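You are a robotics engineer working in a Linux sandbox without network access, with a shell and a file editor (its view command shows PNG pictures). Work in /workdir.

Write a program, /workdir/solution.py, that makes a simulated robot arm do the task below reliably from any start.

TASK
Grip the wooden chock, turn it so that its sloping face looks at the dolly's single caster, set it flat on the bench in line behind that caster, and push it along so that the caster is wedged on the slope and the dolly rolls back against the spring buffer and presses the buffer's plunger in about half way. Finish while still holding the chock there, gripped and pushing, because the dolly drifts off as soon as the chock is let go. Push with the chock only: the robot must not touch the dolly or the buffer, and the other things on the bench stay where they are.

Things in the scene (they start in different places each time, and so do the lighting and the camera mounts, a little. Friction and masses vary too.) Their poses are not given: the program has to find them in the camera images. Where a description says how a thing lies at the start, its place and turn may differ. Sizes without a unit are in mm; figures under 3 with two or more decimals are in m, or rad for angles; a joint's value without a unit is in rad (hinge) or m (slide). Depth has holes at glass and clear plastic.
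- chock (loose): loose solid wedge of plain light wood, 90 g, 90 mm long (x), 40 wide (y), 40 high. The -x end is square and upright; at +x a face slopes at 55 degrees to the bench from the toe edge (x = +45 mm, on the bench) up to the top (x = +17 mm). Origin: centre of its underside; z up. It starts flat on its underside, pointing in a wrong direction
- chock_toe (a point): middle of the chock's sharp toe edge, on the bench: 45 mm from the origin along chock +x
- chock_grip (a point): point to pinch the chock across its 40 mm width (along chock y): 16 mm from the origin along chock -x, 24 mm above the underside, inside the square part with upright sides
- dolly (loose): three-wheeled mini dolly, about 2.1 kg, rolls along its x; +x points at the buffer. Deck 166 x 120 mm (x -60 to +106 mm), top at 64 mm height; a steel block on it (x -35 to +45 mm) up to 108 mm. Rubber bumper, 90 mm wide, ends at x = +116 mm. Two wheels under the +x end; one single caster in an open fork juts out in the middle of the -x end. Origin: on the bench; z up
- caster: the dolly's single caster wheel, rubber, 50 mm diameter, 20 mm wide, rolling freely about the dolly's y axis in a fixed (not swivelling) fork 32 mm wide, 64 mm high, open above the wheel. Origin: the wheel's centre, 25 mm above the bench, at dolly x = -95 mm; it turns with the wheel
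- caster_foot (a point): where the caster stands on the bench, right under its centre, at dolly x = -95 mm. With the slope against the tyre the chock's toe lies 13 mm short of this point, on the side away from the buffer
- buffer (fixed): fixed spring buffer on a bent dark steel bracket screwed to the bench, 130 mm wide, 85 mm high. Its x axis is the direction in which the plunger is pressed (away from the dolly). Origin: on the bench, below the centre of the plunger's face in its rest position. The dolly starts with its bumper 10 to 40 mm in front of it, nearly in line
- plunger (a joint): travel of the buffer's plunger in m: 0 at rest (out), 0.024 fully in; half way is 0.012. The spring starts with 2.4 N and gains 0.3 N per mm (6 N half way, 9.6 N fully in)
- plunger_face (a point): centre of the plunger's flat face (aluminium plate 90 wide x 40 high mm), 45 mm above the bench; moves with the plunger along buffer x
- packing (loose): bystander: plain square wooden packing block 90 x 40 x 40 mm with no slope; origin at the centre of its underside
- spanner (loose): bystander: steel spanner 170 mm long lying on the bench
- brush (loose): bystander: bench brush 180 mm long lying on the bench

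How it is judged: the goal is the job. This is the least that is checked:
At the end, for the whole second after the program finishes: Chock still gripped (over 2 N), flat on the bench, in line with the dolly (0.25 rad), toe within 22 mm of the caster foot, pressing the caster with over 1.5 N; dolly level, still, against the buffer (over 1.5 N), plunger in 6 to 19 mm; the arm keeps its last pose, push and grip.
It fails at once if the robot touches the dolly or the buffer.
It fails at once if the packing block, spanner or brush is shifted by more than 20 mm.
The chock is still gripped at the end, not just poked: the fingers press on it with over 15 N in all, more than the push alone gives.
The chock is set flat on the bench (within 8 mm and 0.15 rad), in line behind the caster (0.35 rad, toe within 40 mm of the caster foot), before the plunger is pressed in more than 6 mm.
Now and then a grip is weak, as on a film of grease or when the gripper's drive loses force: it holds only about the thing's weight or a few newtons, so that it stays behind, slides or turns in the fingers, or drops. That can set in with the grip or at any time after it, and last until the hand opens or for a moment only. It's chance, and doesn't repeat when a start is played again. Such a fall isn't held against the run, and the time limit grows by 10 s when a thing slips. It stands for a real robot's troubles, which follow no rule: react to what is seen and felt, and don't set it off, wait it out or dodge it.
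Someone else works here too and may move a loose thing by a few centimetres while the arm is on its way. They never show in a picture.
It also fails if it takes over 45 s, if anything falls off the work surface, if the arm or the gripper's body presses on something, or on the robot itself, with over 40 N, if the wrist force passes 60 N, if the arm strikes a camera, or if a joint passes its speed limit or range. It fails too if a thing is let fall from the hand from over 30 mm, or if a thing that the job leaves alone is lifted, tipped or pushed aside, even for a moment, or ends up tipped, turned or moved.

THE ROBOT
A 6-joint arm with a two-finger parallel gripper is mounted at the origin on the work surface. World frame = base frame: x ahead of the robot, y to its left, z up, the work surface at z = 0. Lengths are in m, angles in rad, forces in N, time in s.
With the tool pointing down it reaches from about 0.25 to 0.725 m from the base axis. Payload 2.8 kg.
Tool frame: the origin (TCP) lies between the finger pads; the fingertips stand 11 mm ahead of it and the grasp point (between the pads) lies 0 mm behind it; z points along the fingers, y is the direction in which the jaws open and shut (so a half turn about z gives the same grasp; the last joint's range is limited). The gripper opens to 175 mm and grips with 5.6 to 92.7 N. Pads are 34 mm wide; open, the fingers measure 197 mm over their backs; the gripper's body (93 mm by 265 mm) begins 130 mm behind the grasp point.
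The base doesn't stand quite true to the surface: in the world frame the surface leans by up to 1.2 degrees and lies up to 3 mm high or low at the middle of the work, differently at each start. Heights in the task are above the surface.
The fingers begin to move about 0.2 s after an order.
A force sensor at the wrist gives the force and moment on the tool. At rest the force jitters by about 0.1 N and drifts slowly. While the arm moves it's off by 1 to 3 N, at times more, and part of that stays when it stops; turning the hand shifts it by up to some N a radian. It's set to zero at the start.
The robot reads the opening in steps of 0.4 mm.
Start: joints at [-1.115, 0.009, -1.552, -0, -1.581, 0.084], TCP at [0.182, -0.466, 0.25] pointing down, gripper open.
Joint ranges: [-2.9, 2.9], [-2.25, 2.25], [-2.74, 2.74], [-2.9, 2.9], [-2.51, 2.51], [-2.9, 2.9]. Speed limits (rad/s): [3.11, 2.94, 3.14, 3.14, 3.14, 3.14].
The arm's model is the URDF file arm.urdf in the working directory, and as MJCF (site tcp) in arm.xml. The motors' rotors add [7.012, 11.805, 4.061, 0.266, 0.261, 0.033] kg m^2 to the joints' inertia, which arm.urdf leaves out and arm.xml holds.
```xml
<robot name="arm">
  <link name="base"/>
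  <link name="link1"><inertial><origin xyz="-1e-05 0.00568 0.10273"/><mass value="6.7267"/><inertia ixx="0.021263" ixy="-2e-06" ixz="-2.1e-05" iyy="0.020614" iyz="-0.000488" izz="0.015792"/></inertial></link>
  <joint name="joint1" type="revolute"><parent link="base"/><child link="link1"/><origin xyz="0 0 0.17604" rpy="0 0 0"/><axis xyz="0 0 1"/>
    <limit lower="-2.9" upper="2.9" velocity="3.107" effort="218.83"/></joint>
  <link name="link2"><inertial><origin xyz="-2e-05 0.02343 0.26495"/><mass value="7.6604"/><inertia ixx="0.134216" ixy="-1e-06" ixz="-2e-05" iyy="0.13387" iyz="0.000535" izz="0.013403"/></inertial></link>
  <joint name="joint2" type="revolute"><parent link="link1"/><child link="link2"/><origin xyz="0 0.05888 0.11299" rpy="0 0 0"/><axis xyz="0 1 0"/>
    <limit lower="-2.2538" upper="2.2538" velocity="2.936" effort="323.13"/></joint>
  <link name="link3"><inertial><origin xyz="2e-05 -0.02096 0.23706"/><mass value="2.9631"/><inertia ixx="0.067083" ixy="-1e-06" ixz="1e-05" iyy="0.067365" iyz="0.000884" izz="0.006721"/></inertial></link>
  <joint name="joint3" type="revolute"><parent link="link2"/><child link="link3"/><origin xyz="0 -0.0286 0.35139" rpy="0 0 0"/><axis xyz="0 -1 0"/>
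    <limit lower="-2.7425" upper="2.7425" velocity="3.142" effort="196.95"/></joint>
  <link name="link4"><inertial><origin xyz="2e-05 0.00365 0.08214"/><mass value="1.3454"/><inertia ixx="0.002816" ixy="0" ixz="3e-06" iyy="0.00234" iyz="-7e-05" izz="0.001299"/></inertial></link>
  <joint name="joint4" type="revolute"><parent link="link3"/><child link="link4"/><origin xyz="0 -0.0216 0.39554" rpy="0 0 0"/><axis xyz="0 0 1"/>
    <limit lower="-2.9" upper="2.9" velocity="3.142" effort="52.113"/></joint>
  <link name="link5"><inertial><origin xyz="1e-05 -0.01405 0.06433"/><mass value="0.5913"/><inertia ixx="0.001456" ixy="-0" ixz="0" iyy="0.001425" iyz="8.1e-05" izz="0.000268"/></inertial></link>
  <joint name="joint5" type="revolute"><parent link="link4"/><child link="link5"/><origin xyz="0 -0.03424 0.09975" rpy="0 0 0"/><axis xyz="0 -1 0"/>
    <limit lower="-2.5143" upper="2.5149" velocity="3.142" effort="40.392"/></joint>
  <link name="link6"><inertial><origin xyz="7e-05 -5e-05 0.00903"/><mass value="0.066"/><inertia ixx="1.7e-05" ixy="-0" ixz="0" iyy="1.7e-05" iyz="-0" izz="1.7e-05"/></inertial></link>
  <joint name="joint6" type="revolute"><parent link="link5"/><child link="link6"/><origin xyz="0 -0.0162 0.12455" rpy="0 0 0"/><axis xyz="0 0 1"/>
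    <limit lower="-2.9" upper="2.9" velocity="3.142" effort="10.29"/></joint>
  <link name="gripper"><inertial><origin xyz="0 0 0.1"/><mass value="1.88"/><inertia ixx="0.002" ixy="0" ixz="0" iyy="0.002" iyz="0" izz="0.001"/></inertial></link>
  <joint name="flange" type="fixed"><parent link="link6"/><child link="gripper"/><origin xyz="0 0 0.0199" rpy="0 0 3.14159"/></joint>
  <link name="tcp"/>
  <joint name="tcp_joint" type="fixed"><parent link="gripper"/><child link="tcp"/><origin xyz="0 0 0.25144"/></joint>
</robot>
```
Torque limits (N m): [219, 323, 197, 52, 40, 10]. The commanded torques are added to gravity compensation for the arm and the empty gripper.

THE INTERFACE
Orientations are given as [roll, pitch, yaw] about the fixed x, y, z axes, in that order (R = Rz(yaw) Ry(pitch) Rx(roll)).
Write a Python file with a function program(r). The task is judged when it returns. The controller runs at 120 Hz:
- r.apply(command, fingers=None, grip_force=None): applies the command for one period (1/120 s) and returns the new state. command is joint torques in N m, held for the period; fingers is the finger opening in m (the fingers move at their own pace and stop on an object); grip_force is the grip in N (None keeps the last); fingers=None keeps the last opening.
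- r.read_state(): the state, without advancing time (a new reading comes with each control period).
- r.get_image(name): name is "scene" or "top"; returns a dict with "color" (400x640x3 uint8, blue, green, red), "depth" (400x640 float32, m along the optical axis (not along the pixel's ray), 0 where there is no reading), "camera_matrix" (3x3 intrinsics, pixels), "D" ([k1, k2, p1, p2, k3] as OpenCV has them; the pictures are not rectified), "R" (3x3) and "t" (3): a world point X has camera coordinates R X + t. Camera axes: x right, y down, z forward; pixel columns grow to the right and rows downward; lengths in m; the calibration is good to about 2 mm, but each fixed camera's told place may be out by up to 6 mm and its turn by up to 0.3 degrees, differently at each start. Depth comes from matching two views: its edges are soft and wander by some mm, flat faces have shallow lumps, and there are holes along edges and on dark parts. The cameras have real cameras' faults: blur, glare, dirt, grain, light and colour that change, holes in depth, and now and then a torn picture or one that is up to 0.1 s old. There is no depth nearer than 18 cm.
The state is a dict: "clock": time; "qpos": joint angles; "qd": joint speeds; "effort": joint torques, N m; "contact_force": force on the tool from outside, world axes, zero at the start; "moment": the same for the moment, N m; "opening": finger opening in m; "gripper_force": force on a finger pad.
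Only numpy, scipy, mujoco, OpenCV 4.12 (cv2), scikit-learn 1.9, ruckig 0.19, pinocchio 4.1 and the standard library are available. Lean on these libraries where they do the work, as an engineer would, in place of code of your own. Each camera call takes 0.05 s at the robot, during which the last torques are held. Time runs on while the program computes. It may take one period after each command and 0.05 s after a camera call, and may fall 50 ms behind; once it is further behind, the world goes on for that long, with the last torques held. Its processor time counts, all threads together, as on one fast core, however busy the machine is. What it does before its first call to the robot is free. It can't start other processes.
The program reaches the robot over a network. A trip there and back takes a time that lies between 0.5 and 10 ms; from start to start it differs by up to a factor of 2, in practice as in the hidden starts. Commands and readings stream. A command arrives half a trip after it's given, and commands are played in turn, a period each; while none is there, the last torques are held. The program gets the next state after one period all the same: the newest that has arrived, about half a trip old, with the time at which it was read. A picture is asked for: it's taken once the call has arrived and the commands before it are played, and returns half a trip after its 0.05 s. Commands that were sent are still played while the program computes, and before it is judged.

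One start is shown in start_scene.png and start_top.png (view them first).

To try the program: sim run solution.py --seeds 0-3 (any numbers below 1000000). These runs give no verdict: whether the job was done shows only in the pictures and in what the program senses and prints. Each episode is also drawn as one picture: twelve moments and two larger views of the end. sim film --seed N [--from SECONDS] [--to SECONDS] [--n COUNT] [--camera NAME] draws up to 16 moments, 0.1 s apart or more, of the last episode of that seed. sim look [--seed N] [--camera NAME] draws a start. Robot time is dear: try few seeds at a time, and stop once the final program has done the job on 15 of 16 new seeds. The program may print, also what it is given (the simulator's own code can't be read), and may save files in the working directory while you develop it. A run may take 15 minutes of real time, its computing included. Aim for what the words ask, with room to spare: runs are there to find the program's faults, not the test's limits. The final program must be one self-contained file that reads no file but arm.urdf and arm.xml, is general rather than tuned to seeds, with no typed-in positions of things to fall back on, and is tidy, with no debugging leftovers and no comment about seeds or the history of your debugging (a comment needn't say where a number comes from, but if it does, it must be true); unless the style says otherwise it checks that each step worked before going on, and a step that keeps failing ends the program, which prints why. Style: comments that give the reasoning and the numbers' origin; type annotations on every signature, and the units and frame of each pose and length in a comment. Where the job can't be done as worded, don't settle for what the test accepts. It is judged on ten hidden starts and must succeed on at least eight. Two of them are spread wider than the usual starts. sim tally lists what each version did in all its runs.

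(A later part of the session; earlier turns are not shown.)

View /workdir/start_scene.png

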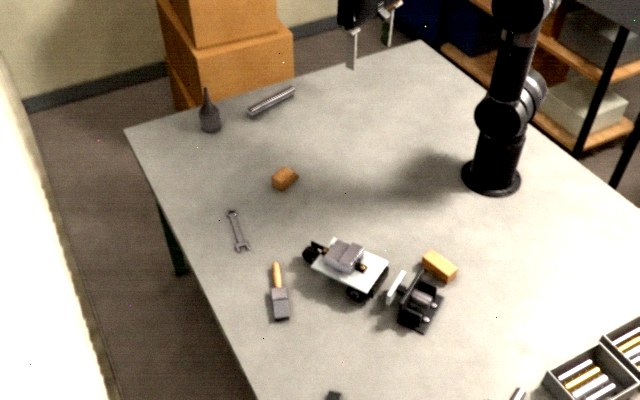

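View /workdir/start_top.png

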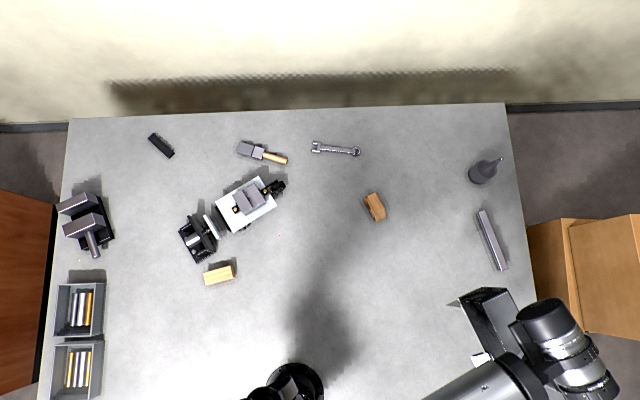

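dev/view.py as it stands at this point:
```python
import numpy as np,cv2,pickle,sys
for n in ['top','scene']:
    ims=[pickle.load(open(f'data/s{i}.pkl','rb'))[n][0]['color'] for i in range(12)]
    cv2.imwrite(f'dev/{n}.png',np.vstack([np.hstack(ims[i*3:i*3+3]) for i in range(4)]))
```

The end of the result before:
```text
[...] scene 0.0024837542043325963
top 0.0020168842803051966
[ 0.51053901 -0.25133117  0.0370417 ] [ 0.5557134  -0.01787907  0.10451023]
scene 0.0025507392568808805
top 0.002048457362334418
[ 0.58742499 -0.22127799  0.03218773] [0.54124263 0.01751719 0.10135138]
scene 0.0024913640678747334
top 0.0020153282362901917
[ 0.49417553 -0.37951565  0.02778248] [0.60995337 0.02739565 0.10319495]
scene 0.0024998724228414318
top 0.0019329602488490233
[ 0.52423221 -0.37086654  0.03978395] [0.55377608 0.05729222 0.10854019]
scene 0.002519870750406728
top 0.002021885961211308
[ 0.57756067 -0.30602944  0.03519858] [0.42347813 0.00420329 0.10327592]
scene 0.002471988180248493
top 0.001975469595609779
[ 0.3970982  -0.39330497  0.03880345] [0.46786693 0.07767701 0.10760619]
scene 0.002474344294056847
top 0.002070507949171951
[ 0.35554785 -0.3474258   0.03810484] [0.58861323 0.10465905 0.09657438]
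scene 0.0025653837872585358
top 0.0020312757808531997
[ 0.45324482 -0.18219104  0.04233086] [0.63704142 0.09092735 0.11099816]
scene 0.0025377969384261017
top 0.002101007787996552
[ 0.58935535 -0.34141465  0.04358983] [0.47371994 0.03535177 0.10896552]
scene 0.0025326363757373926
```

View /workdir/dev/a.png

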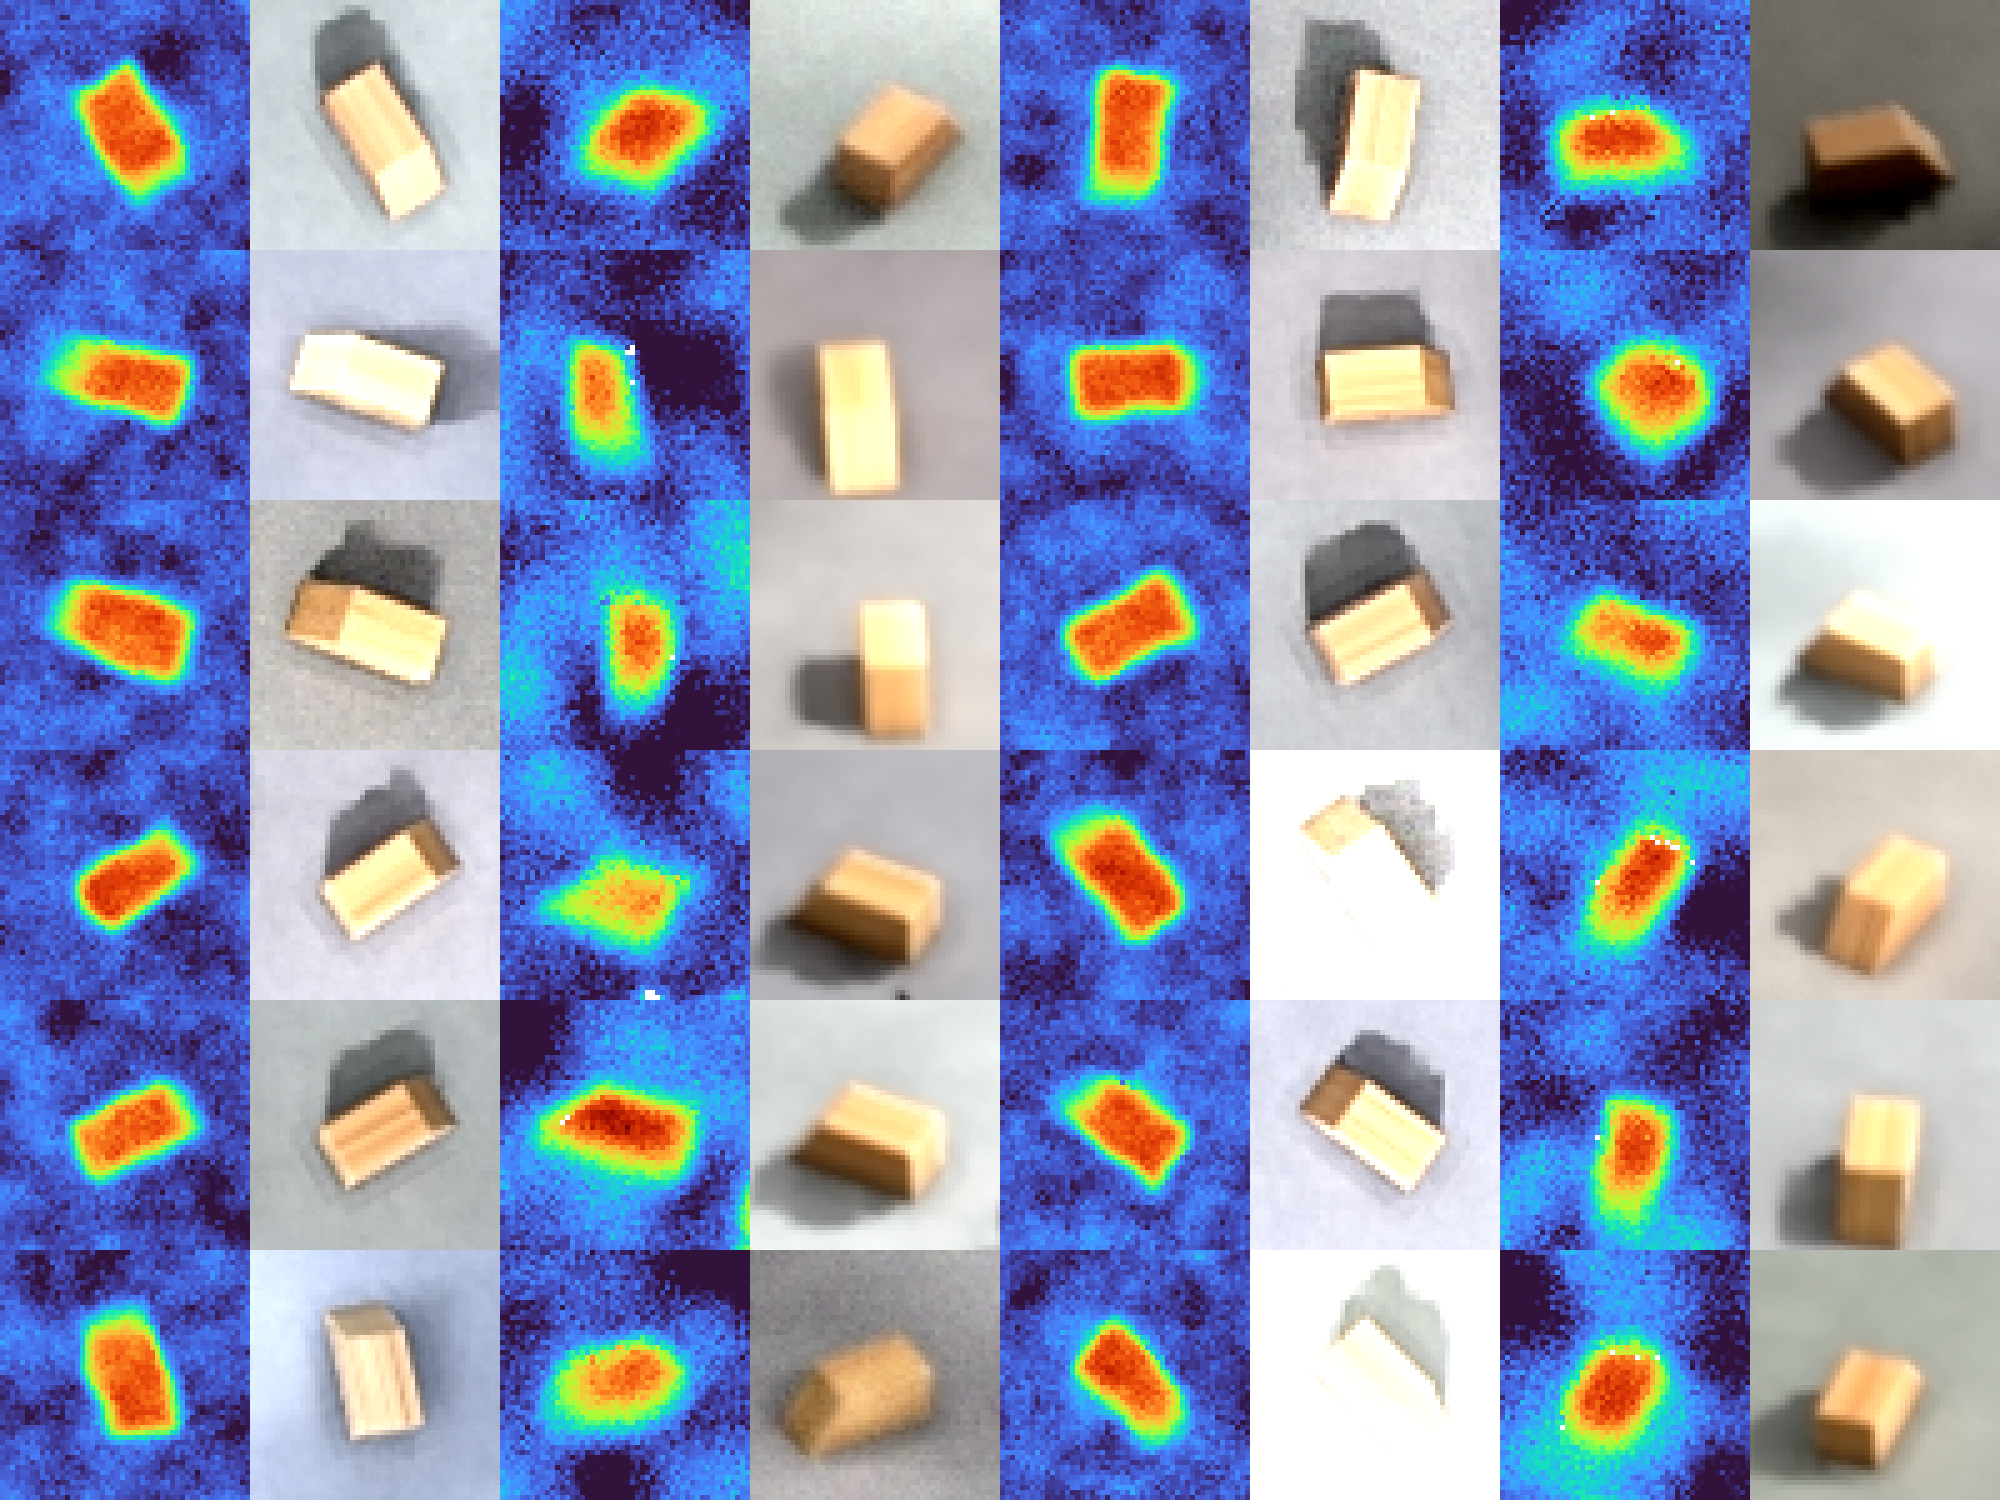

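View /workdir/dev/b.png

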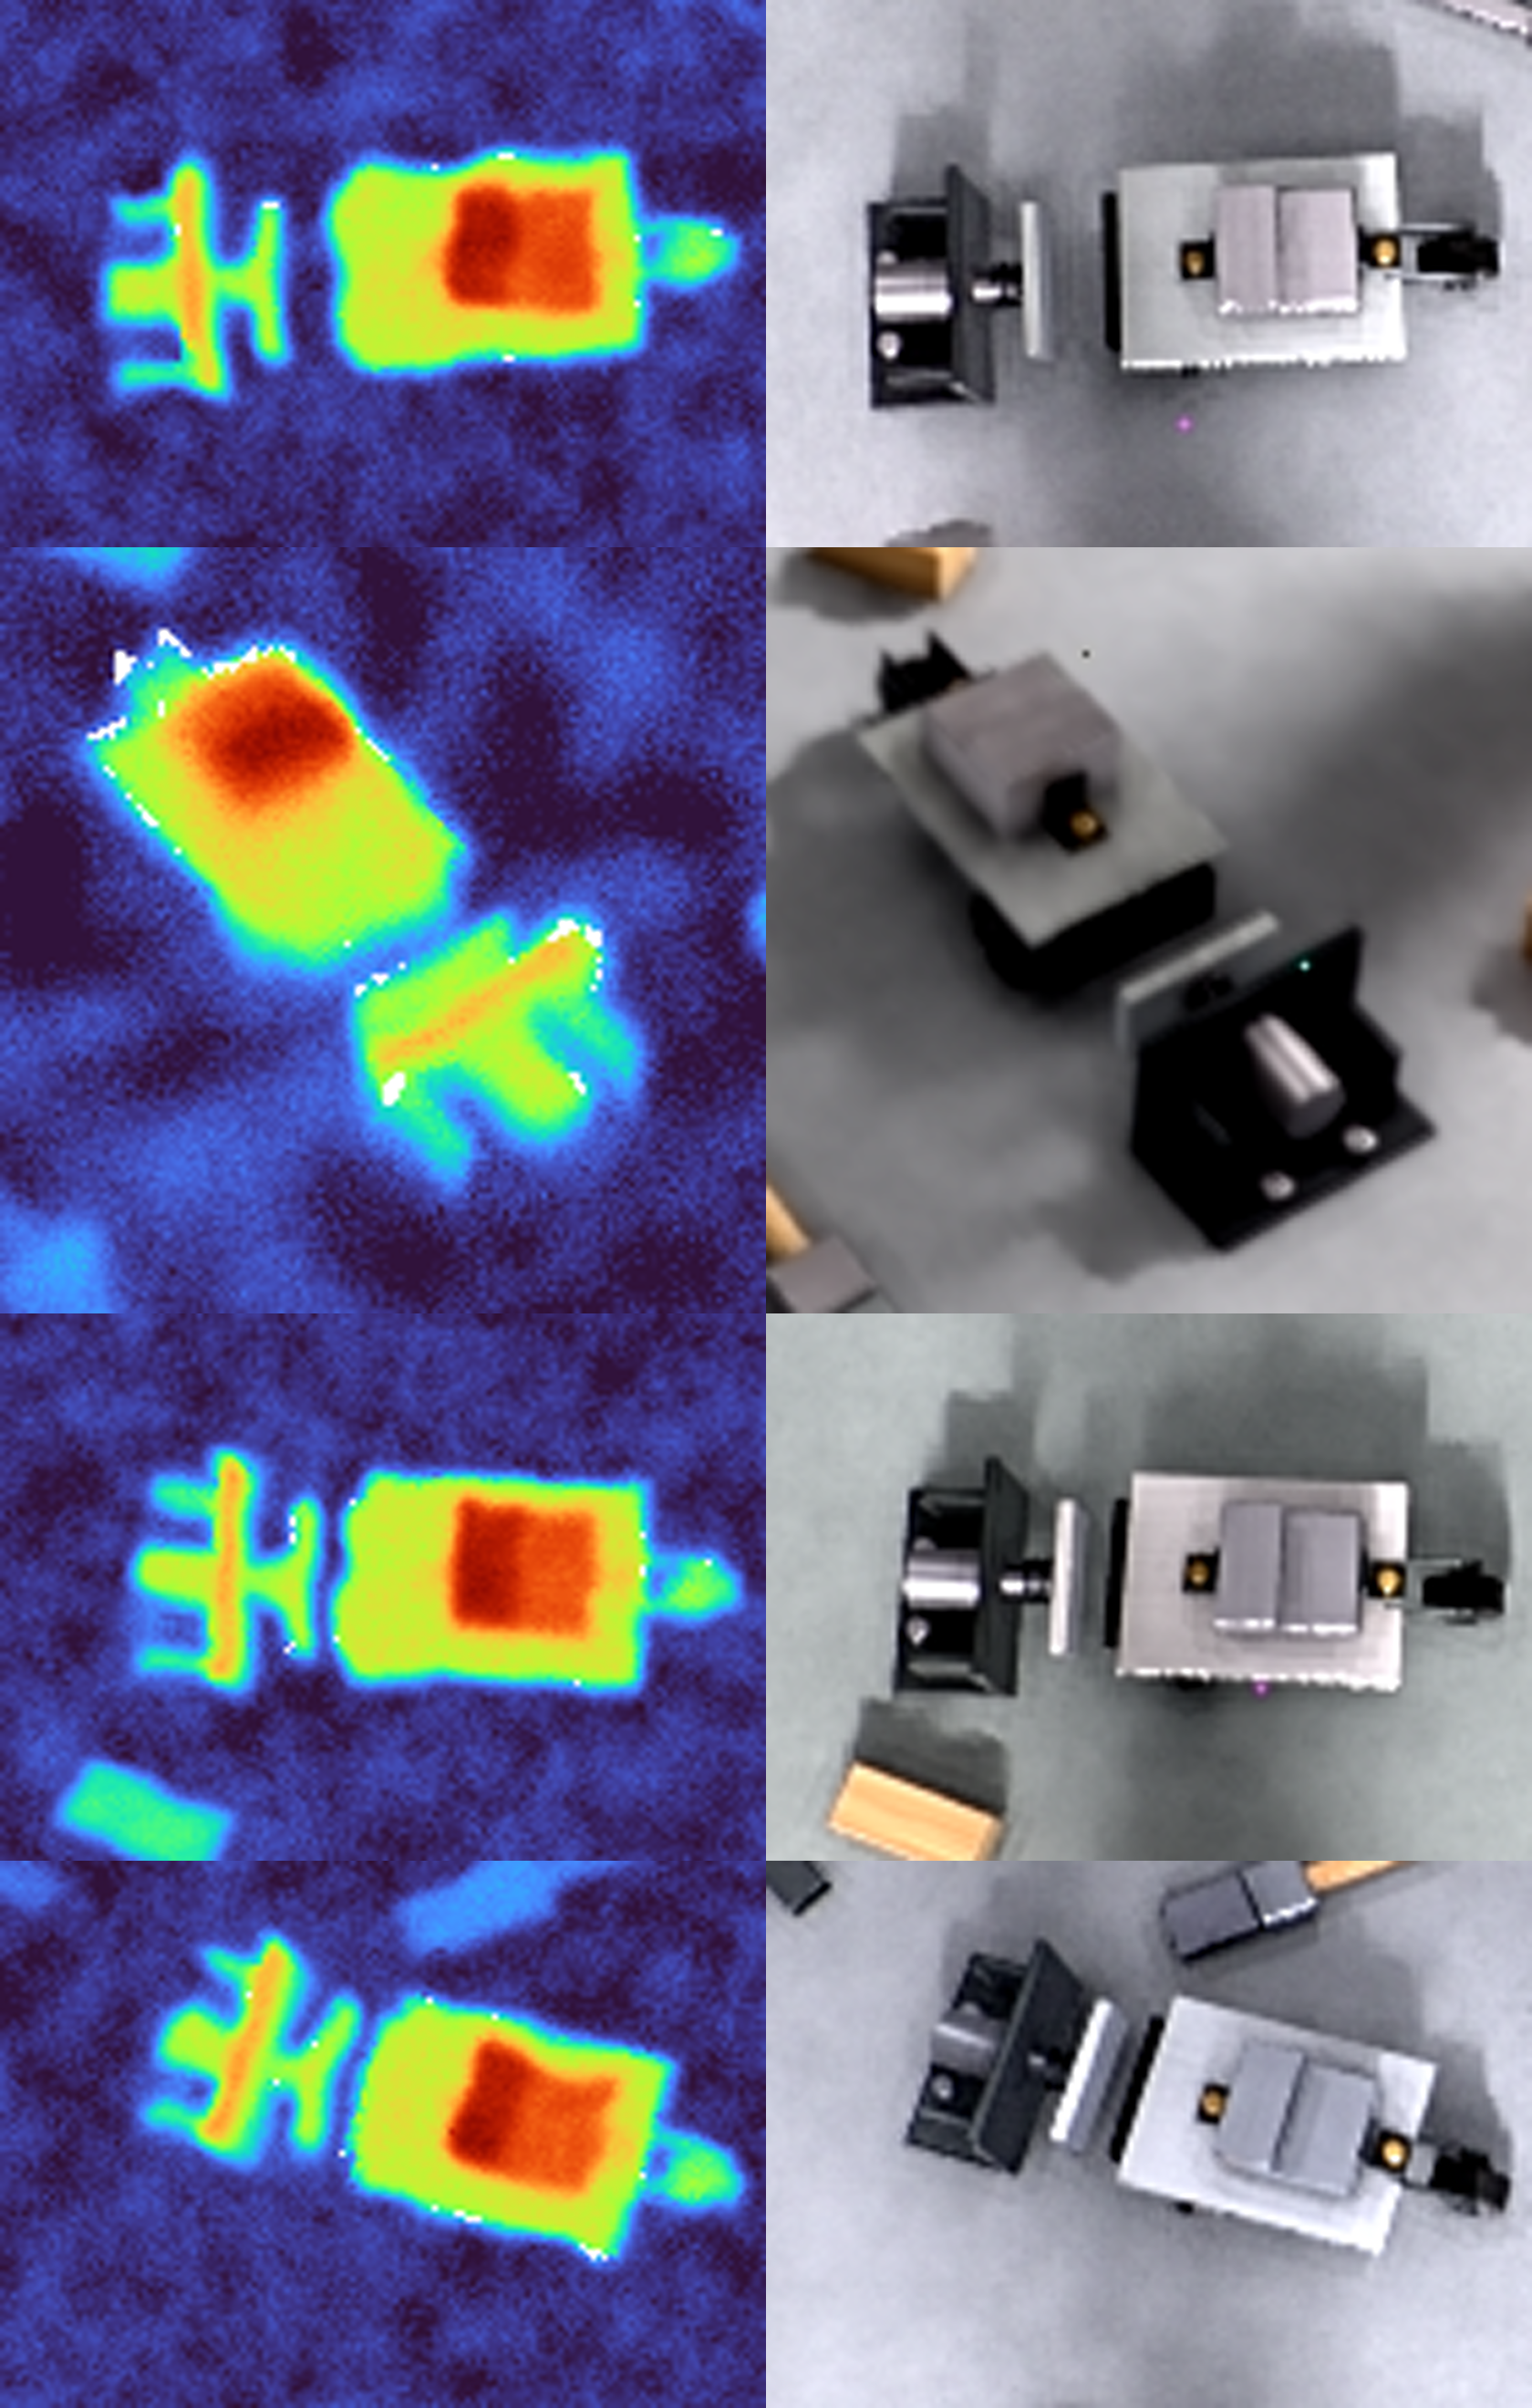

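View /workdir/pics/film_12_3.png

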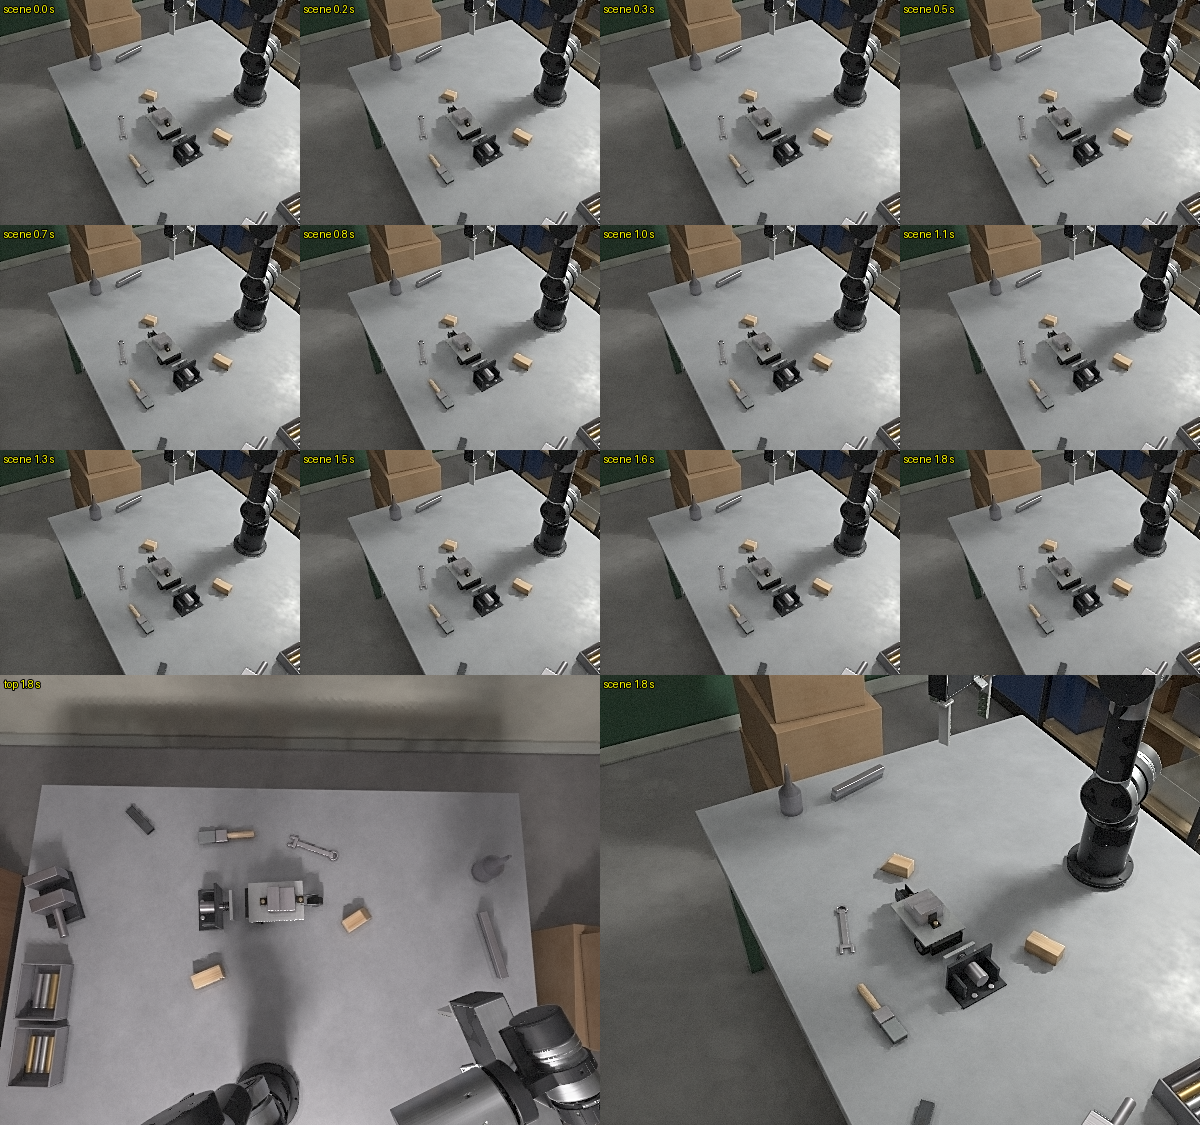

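```bash
cd /workdir; cat > dev/p_head.py <<'E'
from __future__ import annotations

import itertools
from collections.abc import Callable, Sequence
from dataclasses import dataclass
from typing import Any

import cv2
import mujoco
import numpy as np
from ruckig import InputParameter, Ruckig, Trajectory
from scipy.optimize import least_squares
from scipy.spatial import ConvexHull
from scipy.spatial.transform import Rotation

Array = np.ndarray
cv2.setNumThreads(1)
E
cat > dev/p_vis.py <<'E'


# ---------------------------------------------------------------- geometry

def pose(x: float = 0.0, y: float = 0.0, z: float = 0.0, yaw: float = 0.0, pitch: float = 0.0) -> Array:
    """4x4 pose: shift (m), then yaw about z and pitch about the new y (rad)."""
    c, s, cp, sp = np.cos(yaw), np.sin(yaw), np.cos(pitch), np.sin(pitch)
    return np.array([[c * cp, -s, c * sp, x], [s * cp, c, s * sp, y], [-sp, 0, cp, z], [0, 0, 0, 1.0]])


def carry_points(frame: Array, points: Array) -> Array:
    """Points (..., 3; m) given in `frame`, expressed in that frame's parent."""
    return points @ frame[:3, :3].T + frame[:3, 3]


def between(a: Array, b: Array) -> Array:
    """Pose b expressed in the frame a."""
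    return np.linalg.inv(a) @ b


def yaw_of(frame: Array) -> float:
    """Heading (rad) of a frame's x axis about the parent's z."""
    return float(np.arctan2(frame[1, 0], frame[0, 0]))


def wrap(angle: float) -> float:
    """The angle (rad) brought into -pi..pi."""
    return (angle + np.pi) % (2 * np.pi) - np.pi


class Prism:
    """Convex solid: an (x, z) outline drawn out from y0 to y1, in mm in its thing's frame; kept in m."""

    def __init__(self, outline: Sequence[Sequence[float]], y0: float, y1: float, sharp: bool = True) -> None:
        n = len(outline)
        self.corners = np.array([(x, y, z) for y in (y0, y1) for x, z in outline]) / 1000
        self.planes = np.unique(ConvexHull(self.corners).equations.round(7), axis=0)
        pairs = [p for i in range(n) for p in ((i, (i + 1) % n), (n + i, n + (i + 1) % n), (i, n + i))]
        # Only sharp, well known outlines are looked for in the colour pictures.
        self.edges = self.corners[np.array(pairs)] if sharp else np.empty((0, 2, 3))

    def hit(self, eye: Array, rays: Array) -> Array:
        """Smallest s at which eye + s * ray is inside the solid (own frame); inf for a miss."""
        rate = self.planes[:, :3].astype(np.float32) @ rays.T.astype(np.float32)
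        gap = (self.planes[:, :3] @ eye + self.planes[:, 3]).astype(np.float32)
        s = -gap[:, None] / np.where(rate == 0, 1e-9, rate)
        enter = np.where(rate < 0, s, 0).max(axis=0)
        leave = np.where(rate >= 0, s, np.inf).min(axis=0)
        return np.where(enter <= leave, enter, np.inf)


def box(x0: float, x1: float, y0: float, y1: float, z0: float, z1: float, sharp: bool = True) -> Prism:
    """Upright box between the given limits (mm, thing's frame)."""
    return Prism([(x0, z0), (x1, z0), (x1, z1), (x0, z1)], y0, y1, sharp)


def wheel(x: float, y0: float, y1: float) -> Prism:
    """A 50 mm wheel standing on the bench at x, from y0 to y1 (mm, dolly frame)."""
    turn = np.arange(10) * np.pi / 5
    return Prism(np.c_[x + 25 * np.sin(turn), 25 - 25 * np.cos(turn)], y0, y1, sharp=False)


Shape = tuple[Prism, ...]
Placed = tuple[Shape, Array]  # a shape and its pose in the bench frame

CHOCK: Shape = (Prism([(-45, 0), (45, 0), (17, 40), (-45, 40)], -20, 20),)
PACKING: Shape = (box(-45, 45, -20, 20, 0, 40),)
DOLLY: Shape = (box(-60, 106, -60, 60, 58, 64), box(-35, 10, -36, 36, 64, 100), box(10, 45, -36, 36, 64, 108),
                box(106, 116, -45, 45, 30, 58), box(-105, -60, -16, 16, 20, 50, sharp=False), wheel(-95, -10, 10))
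PLATE: Shape = (box(0, 8, -45, 45, 25, 65),)
BRACKET: Shape = (box(36, 42, -65, 65, 0, 85), box(42, 100, -65, 65, 0, 6),
                  box(42, 90, -15, 15, 30, 58, sharp=False), box(8, 36, -8, 8, 37, 53, sharp=False))
BUFFER: Shape = PLATE + BRACKET


def first_hit(things: Sequence[Placed], eye: Array, rays: Array) -> Array:
    """For rays (n, 3) from `eye` (m, bench frame): the ray parameter of the nearest thing, or inf."""
    nearest = np.full(len(rays), np.inf)
    for shape, frame in things:
        own_eye, own_rays = (eye - frame[:3, 3]) @ frame[:3, :3], rays @ frame[:3, :3]
        for part in shape:
            nearest = np.minimum(nearest, part.hit(own_eye, own_rays))
    return nearest


def corners_of(shape: Shape, frame: Array) -> Array:
    """All corners (n, 3; m) of a shape, in the parent of `frame`."""
    return carry_points(frame, np.vstack([part.corners for part in shape]))


# ---------------------------------------------------------------- vision

DEPTH_BLUR = {"top": 1.3, "scene": 3.0}  # pixels


class View:
    """One camera's rectified picture, merged from a burst, with its pose `frame` in the bench frame."""

    def __init__(self, name: str, shots: Sequence[dict[str, Any]]) -> None:
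        first = shots[0]
        self.name, self.matrix = name, np.asarray(first["camera_matrix"], float)
        self.frame = np.eye(4)
        self.frame[:3, :3], self.frame[:3, 3] = first["R"].T, -first["R"].T @ first["t"]
        rows, cols = first["depth"].shape
        maps = cv2.initUndistortRectifyMap(self.matrix, np.asarray(first["D"], float), None, self.matrix,
                                           (cols, rows), cv2.CV_32FC1)
        # The middle of three values rejects a torn picture; for depth, holes are skipped.
        a, b, c = (shot["color"] for shot in shots)
        colour = np.maximum(np.minimum(a, b), np.minimum(np.maximum(a, b), c))
        self.colour = cv2.remap(colour, *maps, cv2.INTER_LINEAR)
        depths = np.array([shot["depth"] for shot in shots])
        depth = depths.sum(axis=0) / np.maximum((depths > 0).sum(axis=0, dtype=np.float32), 1)
        self.depth = cv2.remap(depth, *maps, cv2.INTER_NEAREST)
        # The root evens out contrast between shaded and lit parts.
        smooth = cv2.GaussianBlur(np.sqrt(self.colour.astype(np.float32) + 4), (0, 0), 0.6)
        self.slopes = [cv2.Sobel(smooth, -1, dx, 1 - dx, scale=1 / 8) for dx in (1, 0)]
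        self.blocked = np.zeros((rows, cols), bool)

    @property
    def eye(self) -> Array:
        """Camera centre (m, bench frame)."""
        return self.frame[:3, 3]

    def pixels(self, points: Array) -> Array:
        """Column and row (..., 2) of points (..., 3; m, bench frame)."""
        image = (points - self.eye) @ (self.frame[:3, :3] @ self.matrix.T)
        return image[..., :2] / image[..., 2:]

    def rays(self, window: tuple[slice, slice]) -> Array:
        """Ray (bench frame) through each pixel of a window, scaled so that depth is its parameter."""
        row, col = np.mgrid[window]
        return np.dstack([col, row, np.ones_like(row)]) @ (self.frame[:3, :3] @ np.linalg.inv(self.matrix)).T

    def cloud(self, stride: int) -> Array:
        """Measured points (n, 3; m, bench frame) of every `stride`-th pixel not hidden by the robot."""
        window = np.s_[0:self.depth.shape[0]:stride, 0:self.depth.shape[1]:stride]
        depth = self.depth[window]
        good = (depth > 0) & ~self.blocked[window]
        return self.eye + self.rays(window)[good] * depth[good][:, None]

    def block(self, points: Array) -> None:
        """Ignore the picture behind the convex hull of the points (n, 3; m, bench frame)."""
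        hull = cv2.convexHull(self.pixels(points).round().astype(np.int32))
        cv2.fillConvexPoly(self.blocked.view(np.uint8), hull, 1)


def in_work_area(points: Array, margin: float = 0.0) -> Array:
    """Which points (n, 2 or 3; m) lie ahead of the base and within its reach (0.25 to 0.725 m) plus a margin."""
    radius = np.hypot(points[..., 0], points[..., 1])
    return (points[..., 0] > 0.1) & (radius > 0.25 - margin) & (radius < 0.725 + margin)


def fit_bench(points: Array) -> Array:
    """Coefficients (a, b, c) of the bench z = a x + b y + c, from a cloud (n, 3; m)."""
    points = points[in_work_area(points) & (np.abs(points[:, 2]) < 0.03)]
    design, keep = np.c_[points[:, :2], np.ones(len(points))], np.ones(len(points), bool)
    for band in (0.012, 0.007, 0.006, 0.006):  # m; closes in on about 2.5 times the depth noise
        plane = np.linalg.lstsq(design[keep], points[keep, 2], rcond=None)[0]
        keep = np.abs(design @ plane - points[:, 2]) < band
    return plane


def plane_frame(plane: Array) -> Array:
    """Pose whose xy plane is z = a x + b y + c (m), otherwise as near to its parent as can be."""
    frame = pose(z=plane[2])
    frame[:3, :3] = Rotation.align_vectors([[-plane[0], -plane[1], 1.0]], [[0, 0, 1.0]])[0].as_matrix()
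    return frame


CELL = 0.004  # m, side of a height map cell
MAP_CORNER = np.array([0.0, -0.9])  # m, bench frame
MAP_SIZE = (225, 450)  # cells along x and y: the reach plus a dolly's length


def height_map(views: Sequence[View]) -> Array:
    """Heights (m) above the bench on the map's grid; NaN where unseen. Earlier views take precedence."""
    heights = np.full(MAP_SIZE, np.nan, np.float32)
    for view in views:
        points = view.cloud(1)
        cell = ((points[:, :2] - MAP_CORNER) / CELL).round().astype(int)
        good = ((cell >= 0) & (cell < MAP_SIZE)).all(axis=1) & (np.abs(points[:, 2] - 0.06) < 0.08)
        flat = np.ravel_multi_index(cell[good].T, MAP_SIZE)
        total, count = (cv2.GaussianBlur(np.bincount(flat, w, heights.size).reshape(MAP_SIZE).astype(np.float32),
                                         (3, 3), 0.6) for w in (points[good, 2], None))
        fill = np.isnan(heights) & (count > 0.05)
        heights[fill] = total[fill] / count[fill]
    return heights


def cell_centres() -> Array:
    """Place (rows, cols, 2; m, bench frame) of each height map cell."""
    return np.dstack(np.indices(MAP_SIZE)) * CELL + MAP_CORNER


def footprint(things: Sequence[Placed], margin: float) -> Array:
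    """Height map cells under the things, grown by `margin` (m)."""
    mask = np.zeros(MAP_SIZE, np.uint8)
    for shape, frame in things:
        for part in shape:
            cell = ((carry_points(frame, part.corners)[:, :2] - MAP_CORNER) / CELL).round().astype(np.int32)
            cv2.fillConvexPoly(mask, cv2.convexHull(cell[:, ::-1].copy()), 1)
    size = 2 * round(margin / CELL) + 1
    return cv2.dilate(mask, cv2.getStructuringElement(cv2.MORPH_ELLIPSE, (size, size))) > 0


def scan(heights: Array, shape: Shape, yaws: Array, count: int) -> list[Array]:
    """Rough poses (bench frame) of the `count` places where the height map looks most like the shape."""
    outline = corners_of(shape, np.eye(4))
    half = int(np.hypot(outline[:, 0], outline[:, 1]).max() / CELL) + 4
    grid = (np.dstack(np.indices((2 * half + 1,) * 2)) - half).reshape(-1, 2) * CELL
    lift = 100.0  # m; seen from this far up the rays are as good as parallel
    tops = lift * (1 - first_hit([(shape, np.eye(4))], np.array([0, 0, lift]), np.c_[grid, np.full(len(grid), -lift)]))
    template = np.maximum(tops, 0).reshape(2 * half + 1, -1).astype(np.float32)
    seen = np.nan_to_num(heights)
    # Squared misfit over the shape and a rim of 3 cells round it, as a share of the shape's own.
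    rim = cv2.dilate((template > 0).astype(np.float32), np.ones((7, 7)))
    misfits = []
    for yaw in yaws:
        turn = cv2.getRotationMatrix2D((half, half), np.degrees(yaw), 1)
        turned, weight = (cv2.warpAffine(image, turn, image.shape) for image in (template, rim))
        misfit = cv2.filter2D(seen ** 2, -1, weight) - 2 * cv2.filter2D(seen, -1, turned)
        misfits.append(1 + misfit / (turned ** 2).sum())
    best, which, centres = np.min(misfits, axis=0), np.argmin(misfits, axis=0), cell_centres()
    best[~in_work_area(centres, 0.03)] = np.inf
    found = []
    for _ in range(count):
        cell = np.unravel_index(best.argmin(), best.shape)
        if best[cell] > 0.6:
            break
        found.append(pose(*centres[cell], yaw=yaws[which[cell]]))
        best[np.linalg.norm(centres - centres[cell], axis=2) < 0.045] = np.inf
    return found


# Ways a fit may move a thing, in its own frame: arguments of pose(), each with the size of
# one search step in m or rad.
Freedom = dict[str, float]
SMALL_ON_BENCH: Freedom = {"x": 0.001, "y": 0.001, "yaw": 0.025}
LARGE_ON_BENCH: Freedom = {"x": 0.001, "y": 0.001, "yaw": 0.01}


def nudge(freedom: Freedom, steps: Array) -> Array:
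    """The pose change that is so many steps along each freedom."""
    return pose(**{name: size * n for (name, size), n in zip(freedom.items(), steps)})


def fit_depth(view: View, shape: Shape, guess: Array, freedom: Freedom,
              others: Sequence[Placed] = ()) -> tuple[Array, float]:
    """Pose (bench frame) near `guess` whose rendered depth fits the view best, and the misfit.

    The misfit is the error left as a share of the error with the thing left out: 0 is perfect,
    1 or more means it is not there, and inf that the camera can't see the place.
    """
    outline = view.pixels(corners_of(shape, guess))
    low = np.maximum(outline.min(axis=0) - 10, 0).astype(int)
    high = np.minimum(outline.max(axis=0) + 10, view.depth.shape[::-1]).astype(int)
    if (high - low < 10).any():
        return guess, np.inf
    window = np.s_[low[1]:high[1], low[0]:high[0]]
    depth, rays = view.depth[window], view.rays(window).reshape(-1, 3)
    good = (depth > 0) & ~view.blocked[window]
    backdrop = np.minimum(-view.eye[2] / rays[:, 2], first_hit(others, view.eye, rays))

    def errors(things: Sequence[Placed]) -> Array:
        drawn = np.minimum(backdrop, first_hit(things, view.eye, rays)).reshape(depth.shape)
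        return (cv2.GaussianBlur(drawn, (0, 0), DEPTH_BLUR[view.name]) - depth)[good]

    def residual(steps: Array) -> Array:
        return errors([(shape, guess @ nudge(freedom, steps))])

    def jacobian(steps: Array) -> Array:
        # The rendering changes by whole pixels, so differences span about one (3 steps).
        return np.array([residual(steps + d) - residual(steps - d) for d in 1.5 * np.eye(len(steps))]).T / 3

    own = cv2.GaussianBlur((first_hit([(shape, guess)], view.eye, rays) < backdrop).reshape(depth.shape) * 1.0,
                           (0, 0), DEPTH_BLUR[view.name])
    if own[good].sum() < 0.25 * own.sum() + 1:
        return guess, np.inf
    fit = least_squares(residual, np.zeros(len(freedom)), jacobian, loss="soft_l1", f_scale=0.008,
                        x_scale=10.0, max_nfev=6, ftol=0.003)
    absent = errors([])
    near = np.abs(fit.fun - absent) > 0.002
    return guess @ nudge(freedom, fit.x), float(np.sum(fit.fun[near] ** 2) / (np.sum(absent[near] ** 2) + 1e-9))


def fit_edges(view: View, shape: Shape, guess: Array, freedom: Freedom, reach: int,
              others: Sequence[Placed] = ()) -> tuple[Array, float]:
    """Pose (bench frame) within `reach` steps of `guess` whose edges lie on colour edges, and their strength 0..1."""
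    # Each edge is cut into pieces of about 15 mm with 4 samples: the signed slope is averaged
    # along a piece, which keeps straight edges and cancels grain.
    pieces, tangents = [], []
    for start, end in np.vstack([part.edges for part in shape]):
        n = round(np.linalg.norm(end - start) / 0.015)
        pieces += list((start + (np.arange(4 * n)[:, None] + 0.5) / (4 * n or 1) * (end - start)).reshape(n, 4, 3))
        tangents += [(end - start) / np.linalg.norm(end - start)] * n
    pieces, tangents = np.array(pieces), np.array(tangents)
    placed = carry_points(guess, pieces)
    at = view.pixels(placed)
    col, row = np.clip(at.round().astype(int), 0, np.array(view.depth.shape[::-1]) - 1).transpose(2, 0, 1)
    front = first_hit([(shape, guess), *others], view.eye, (placed - view.eye).reshape(-1, 3)) > 0.998
    visible = (front.reshape(-1, 4) & ~view.blocked[row, col]).all(axis=1)
    if visible.sum() < 3:
        return guess, 0.0
    pieces, along = pieces[visible], (at[:, 3] - at[:, 0])[visible]
    length = np.linalg.norm(along, axis=1)
    across = (along[:, ::-1] * [1, -1] / length[:, None]).astype(np.float32)

    def strength(steps: Array) -> Array:
        frames = guess @ np.array([nudge(freedom, s) for s in steps])
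        points = pieces.reshape(-1, 3) @ frames[:, :3, :3].transpose(0, 2, 1) + frames[:, None, :3, 3]
        spots = view.pixels(points).astype(np.float32)
        slope = sum(cv2.remap(image, spots, None, cv2.INTER_LINEAR).reshape(len(steps), -1, 4, 3).sum(axis=2)
                    * across[:, [axis]] for axis, image in enumerate(view.slopes))
        size = np.linalg.norm(slope, axis=2) / 4
        # Saturating, so that one glaring edge or shadow can't outvote the rest of the outline.
        return (size / (size + 0.7)) @ length / length.sum()

    best = np.zeros(len(freedom))
    for spacing, span in ((2.0, reach // 2), (0.8, 2), (0.3, 2)):
        steps = best + spacing * np.array(list(itertools.product(range(-span, span + 1), repeat=len(freedom))))
        scores = strength(steps)
        best = steps[(scores - 0.03 * ((steps / reach) ** 2).sum(axis=1)).argmax()]
    return guess @ nudge(freedom, best), float(strength(best[None])[0])
E
cat > dev/t1.py <<'E'
import pickle,time,sys
exec(open('dev/p_head.py').read()+open('dev/p_vis.py').read())
def xyz(T): return np.array([T[0,3]*1000,T[1,3]*1000,np.degrees(yaw_of(T))]).round(1)
def draw(v,things,centre,half=60,k=5):
    u=v.pixels(centre).round().astype(int)-half
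    M=np.array([[k,0,-u[0]*k],[0,k,-u[1]*k]],float)
    im=cv2.warpAffine(v.colour,M,(2*half*k,2*half*k),flags=cv2.INTER_CUBIC)
    b=cv2.warpAffine(v.blocked.astype('u1'),M,(2*half*k,2*half*k),flags=0)>0
    im[b]=im[b]*.8+(50,0,0)
    for sh,T in things:
        for p in sh:
            for a,b in p.edges:
                P=carry_points(T,a+np.linspace(0,1,max(2,int(np.linalg.norm(a-b)/.004)))[:,None]*(b-a))
                P=P[first_hit(things,v.eye,P-v.eye)>.998]
                for q in (v.pixels(P)-u)*k: cv2.circle(im,tuple(q.round().astype(int)),1,(0,0,255),-1)
    return im
def load(i):
    D=pickle.load(open(f'data/s{i}.pkl','rb'))
    V=[View(n,D[n][:3]) for n in('top','scene')]
    for v in V: v.frame=between(plane_frame(fit_bench(v.cloud(3))),v.frame)
    return V
if __name__=='__main__':
  out={};ims=[];ims2=[]
  for i in range(12):
    t=time.time();V=load(i);t1=time.time()
    H=height_map(V);t2=time.time()
    d=scan(H,DOLLY,np.arange(24)*np.pi/12,1)[0];t3=time.time()
    print(i,'t',t1-t,t2-t1,t3-t2,xyz(d))
    res=[]
    for v in V:
        t=time.time();d,m=fit_depth(v,DOLLY,d,LARGE_ON_BENCH);t1=time.time()
        e,s=fit_edges(v,DOLLY,d,LARGE_ON_BENCH,6);t2=time.time()
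        b,mb=fit_depth(v,BUFFER,e@pose(.141) if v is V[0] else e@rel,LARGE_ON_BENCH,[(DOLLY,e)])
        b2,sb=fit_edges(v,BUFFER,b,LARGE_ON_BENCH,6,[(DOLLY,e)]); rel=between(e,b2)
        print('  ',v.name,xyz(d),round(m,3),xyz(between(d,e)),round(s,2),'buf',xyz(between(e,b)),round(mb,2),xyz(rel),round(sb,2),round(t1-t,2),round(t2-t1,2))
        res.append((e,b2))
        if i<6: ims.append(draw(v,[(DOLLY,e),(BUFFER,b2)],carry_points(e,np.array([.06,0,.05])),70,4))
    out[i]=res
    V[1].frame[:2,3]+=(res[0][0]-res[1][0])[:2,3]
    oth=[(DOLLY,res[0][0]),(BUFFER,res[0][1])]
    H[footprint(oth,.008)]=0
    for c in scan(H,PACKING,np.arange(12)*np.pi/12,4):
        print('   cand',xyz(c))
        for nm,sh,g in(('c',CHOCK,c@pose(.007)),('f',CHOCK,c@pose(yaw=np.pi)@pose(.007)),('p',PACKING,c)):
            g,m=fit_depth(V[0],sh,g,SMALL_ON_BENCH,oth); g2,m2=fit_depth(V[1],sh,g,SMALL_ON_BENCH,oth)
            e0,s0=fit_edges(V[0],sh,g,SMALL_ON_BENCH,6,oth);e1,s1=fit_edges(V[1],sh,g,SMALL_ON_BENCH,6,oth)
            print('      ',nm,round(m,3),round(m2,3),round(s0,3),round(s1,3),xyz(between(g,g2)),xyz(between(g,e0)),xyz(between(g,e1)))
  pickle.dump(out,open('dev/fits.pkl','wb'))
  cv2.imwrite('dev/a.png',np.vstack([np.hstack(ims[i*4:i*4+4]) for i in range(3)]))
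E
OMP_NUM_THREADS=1 python dev/t1.py
```

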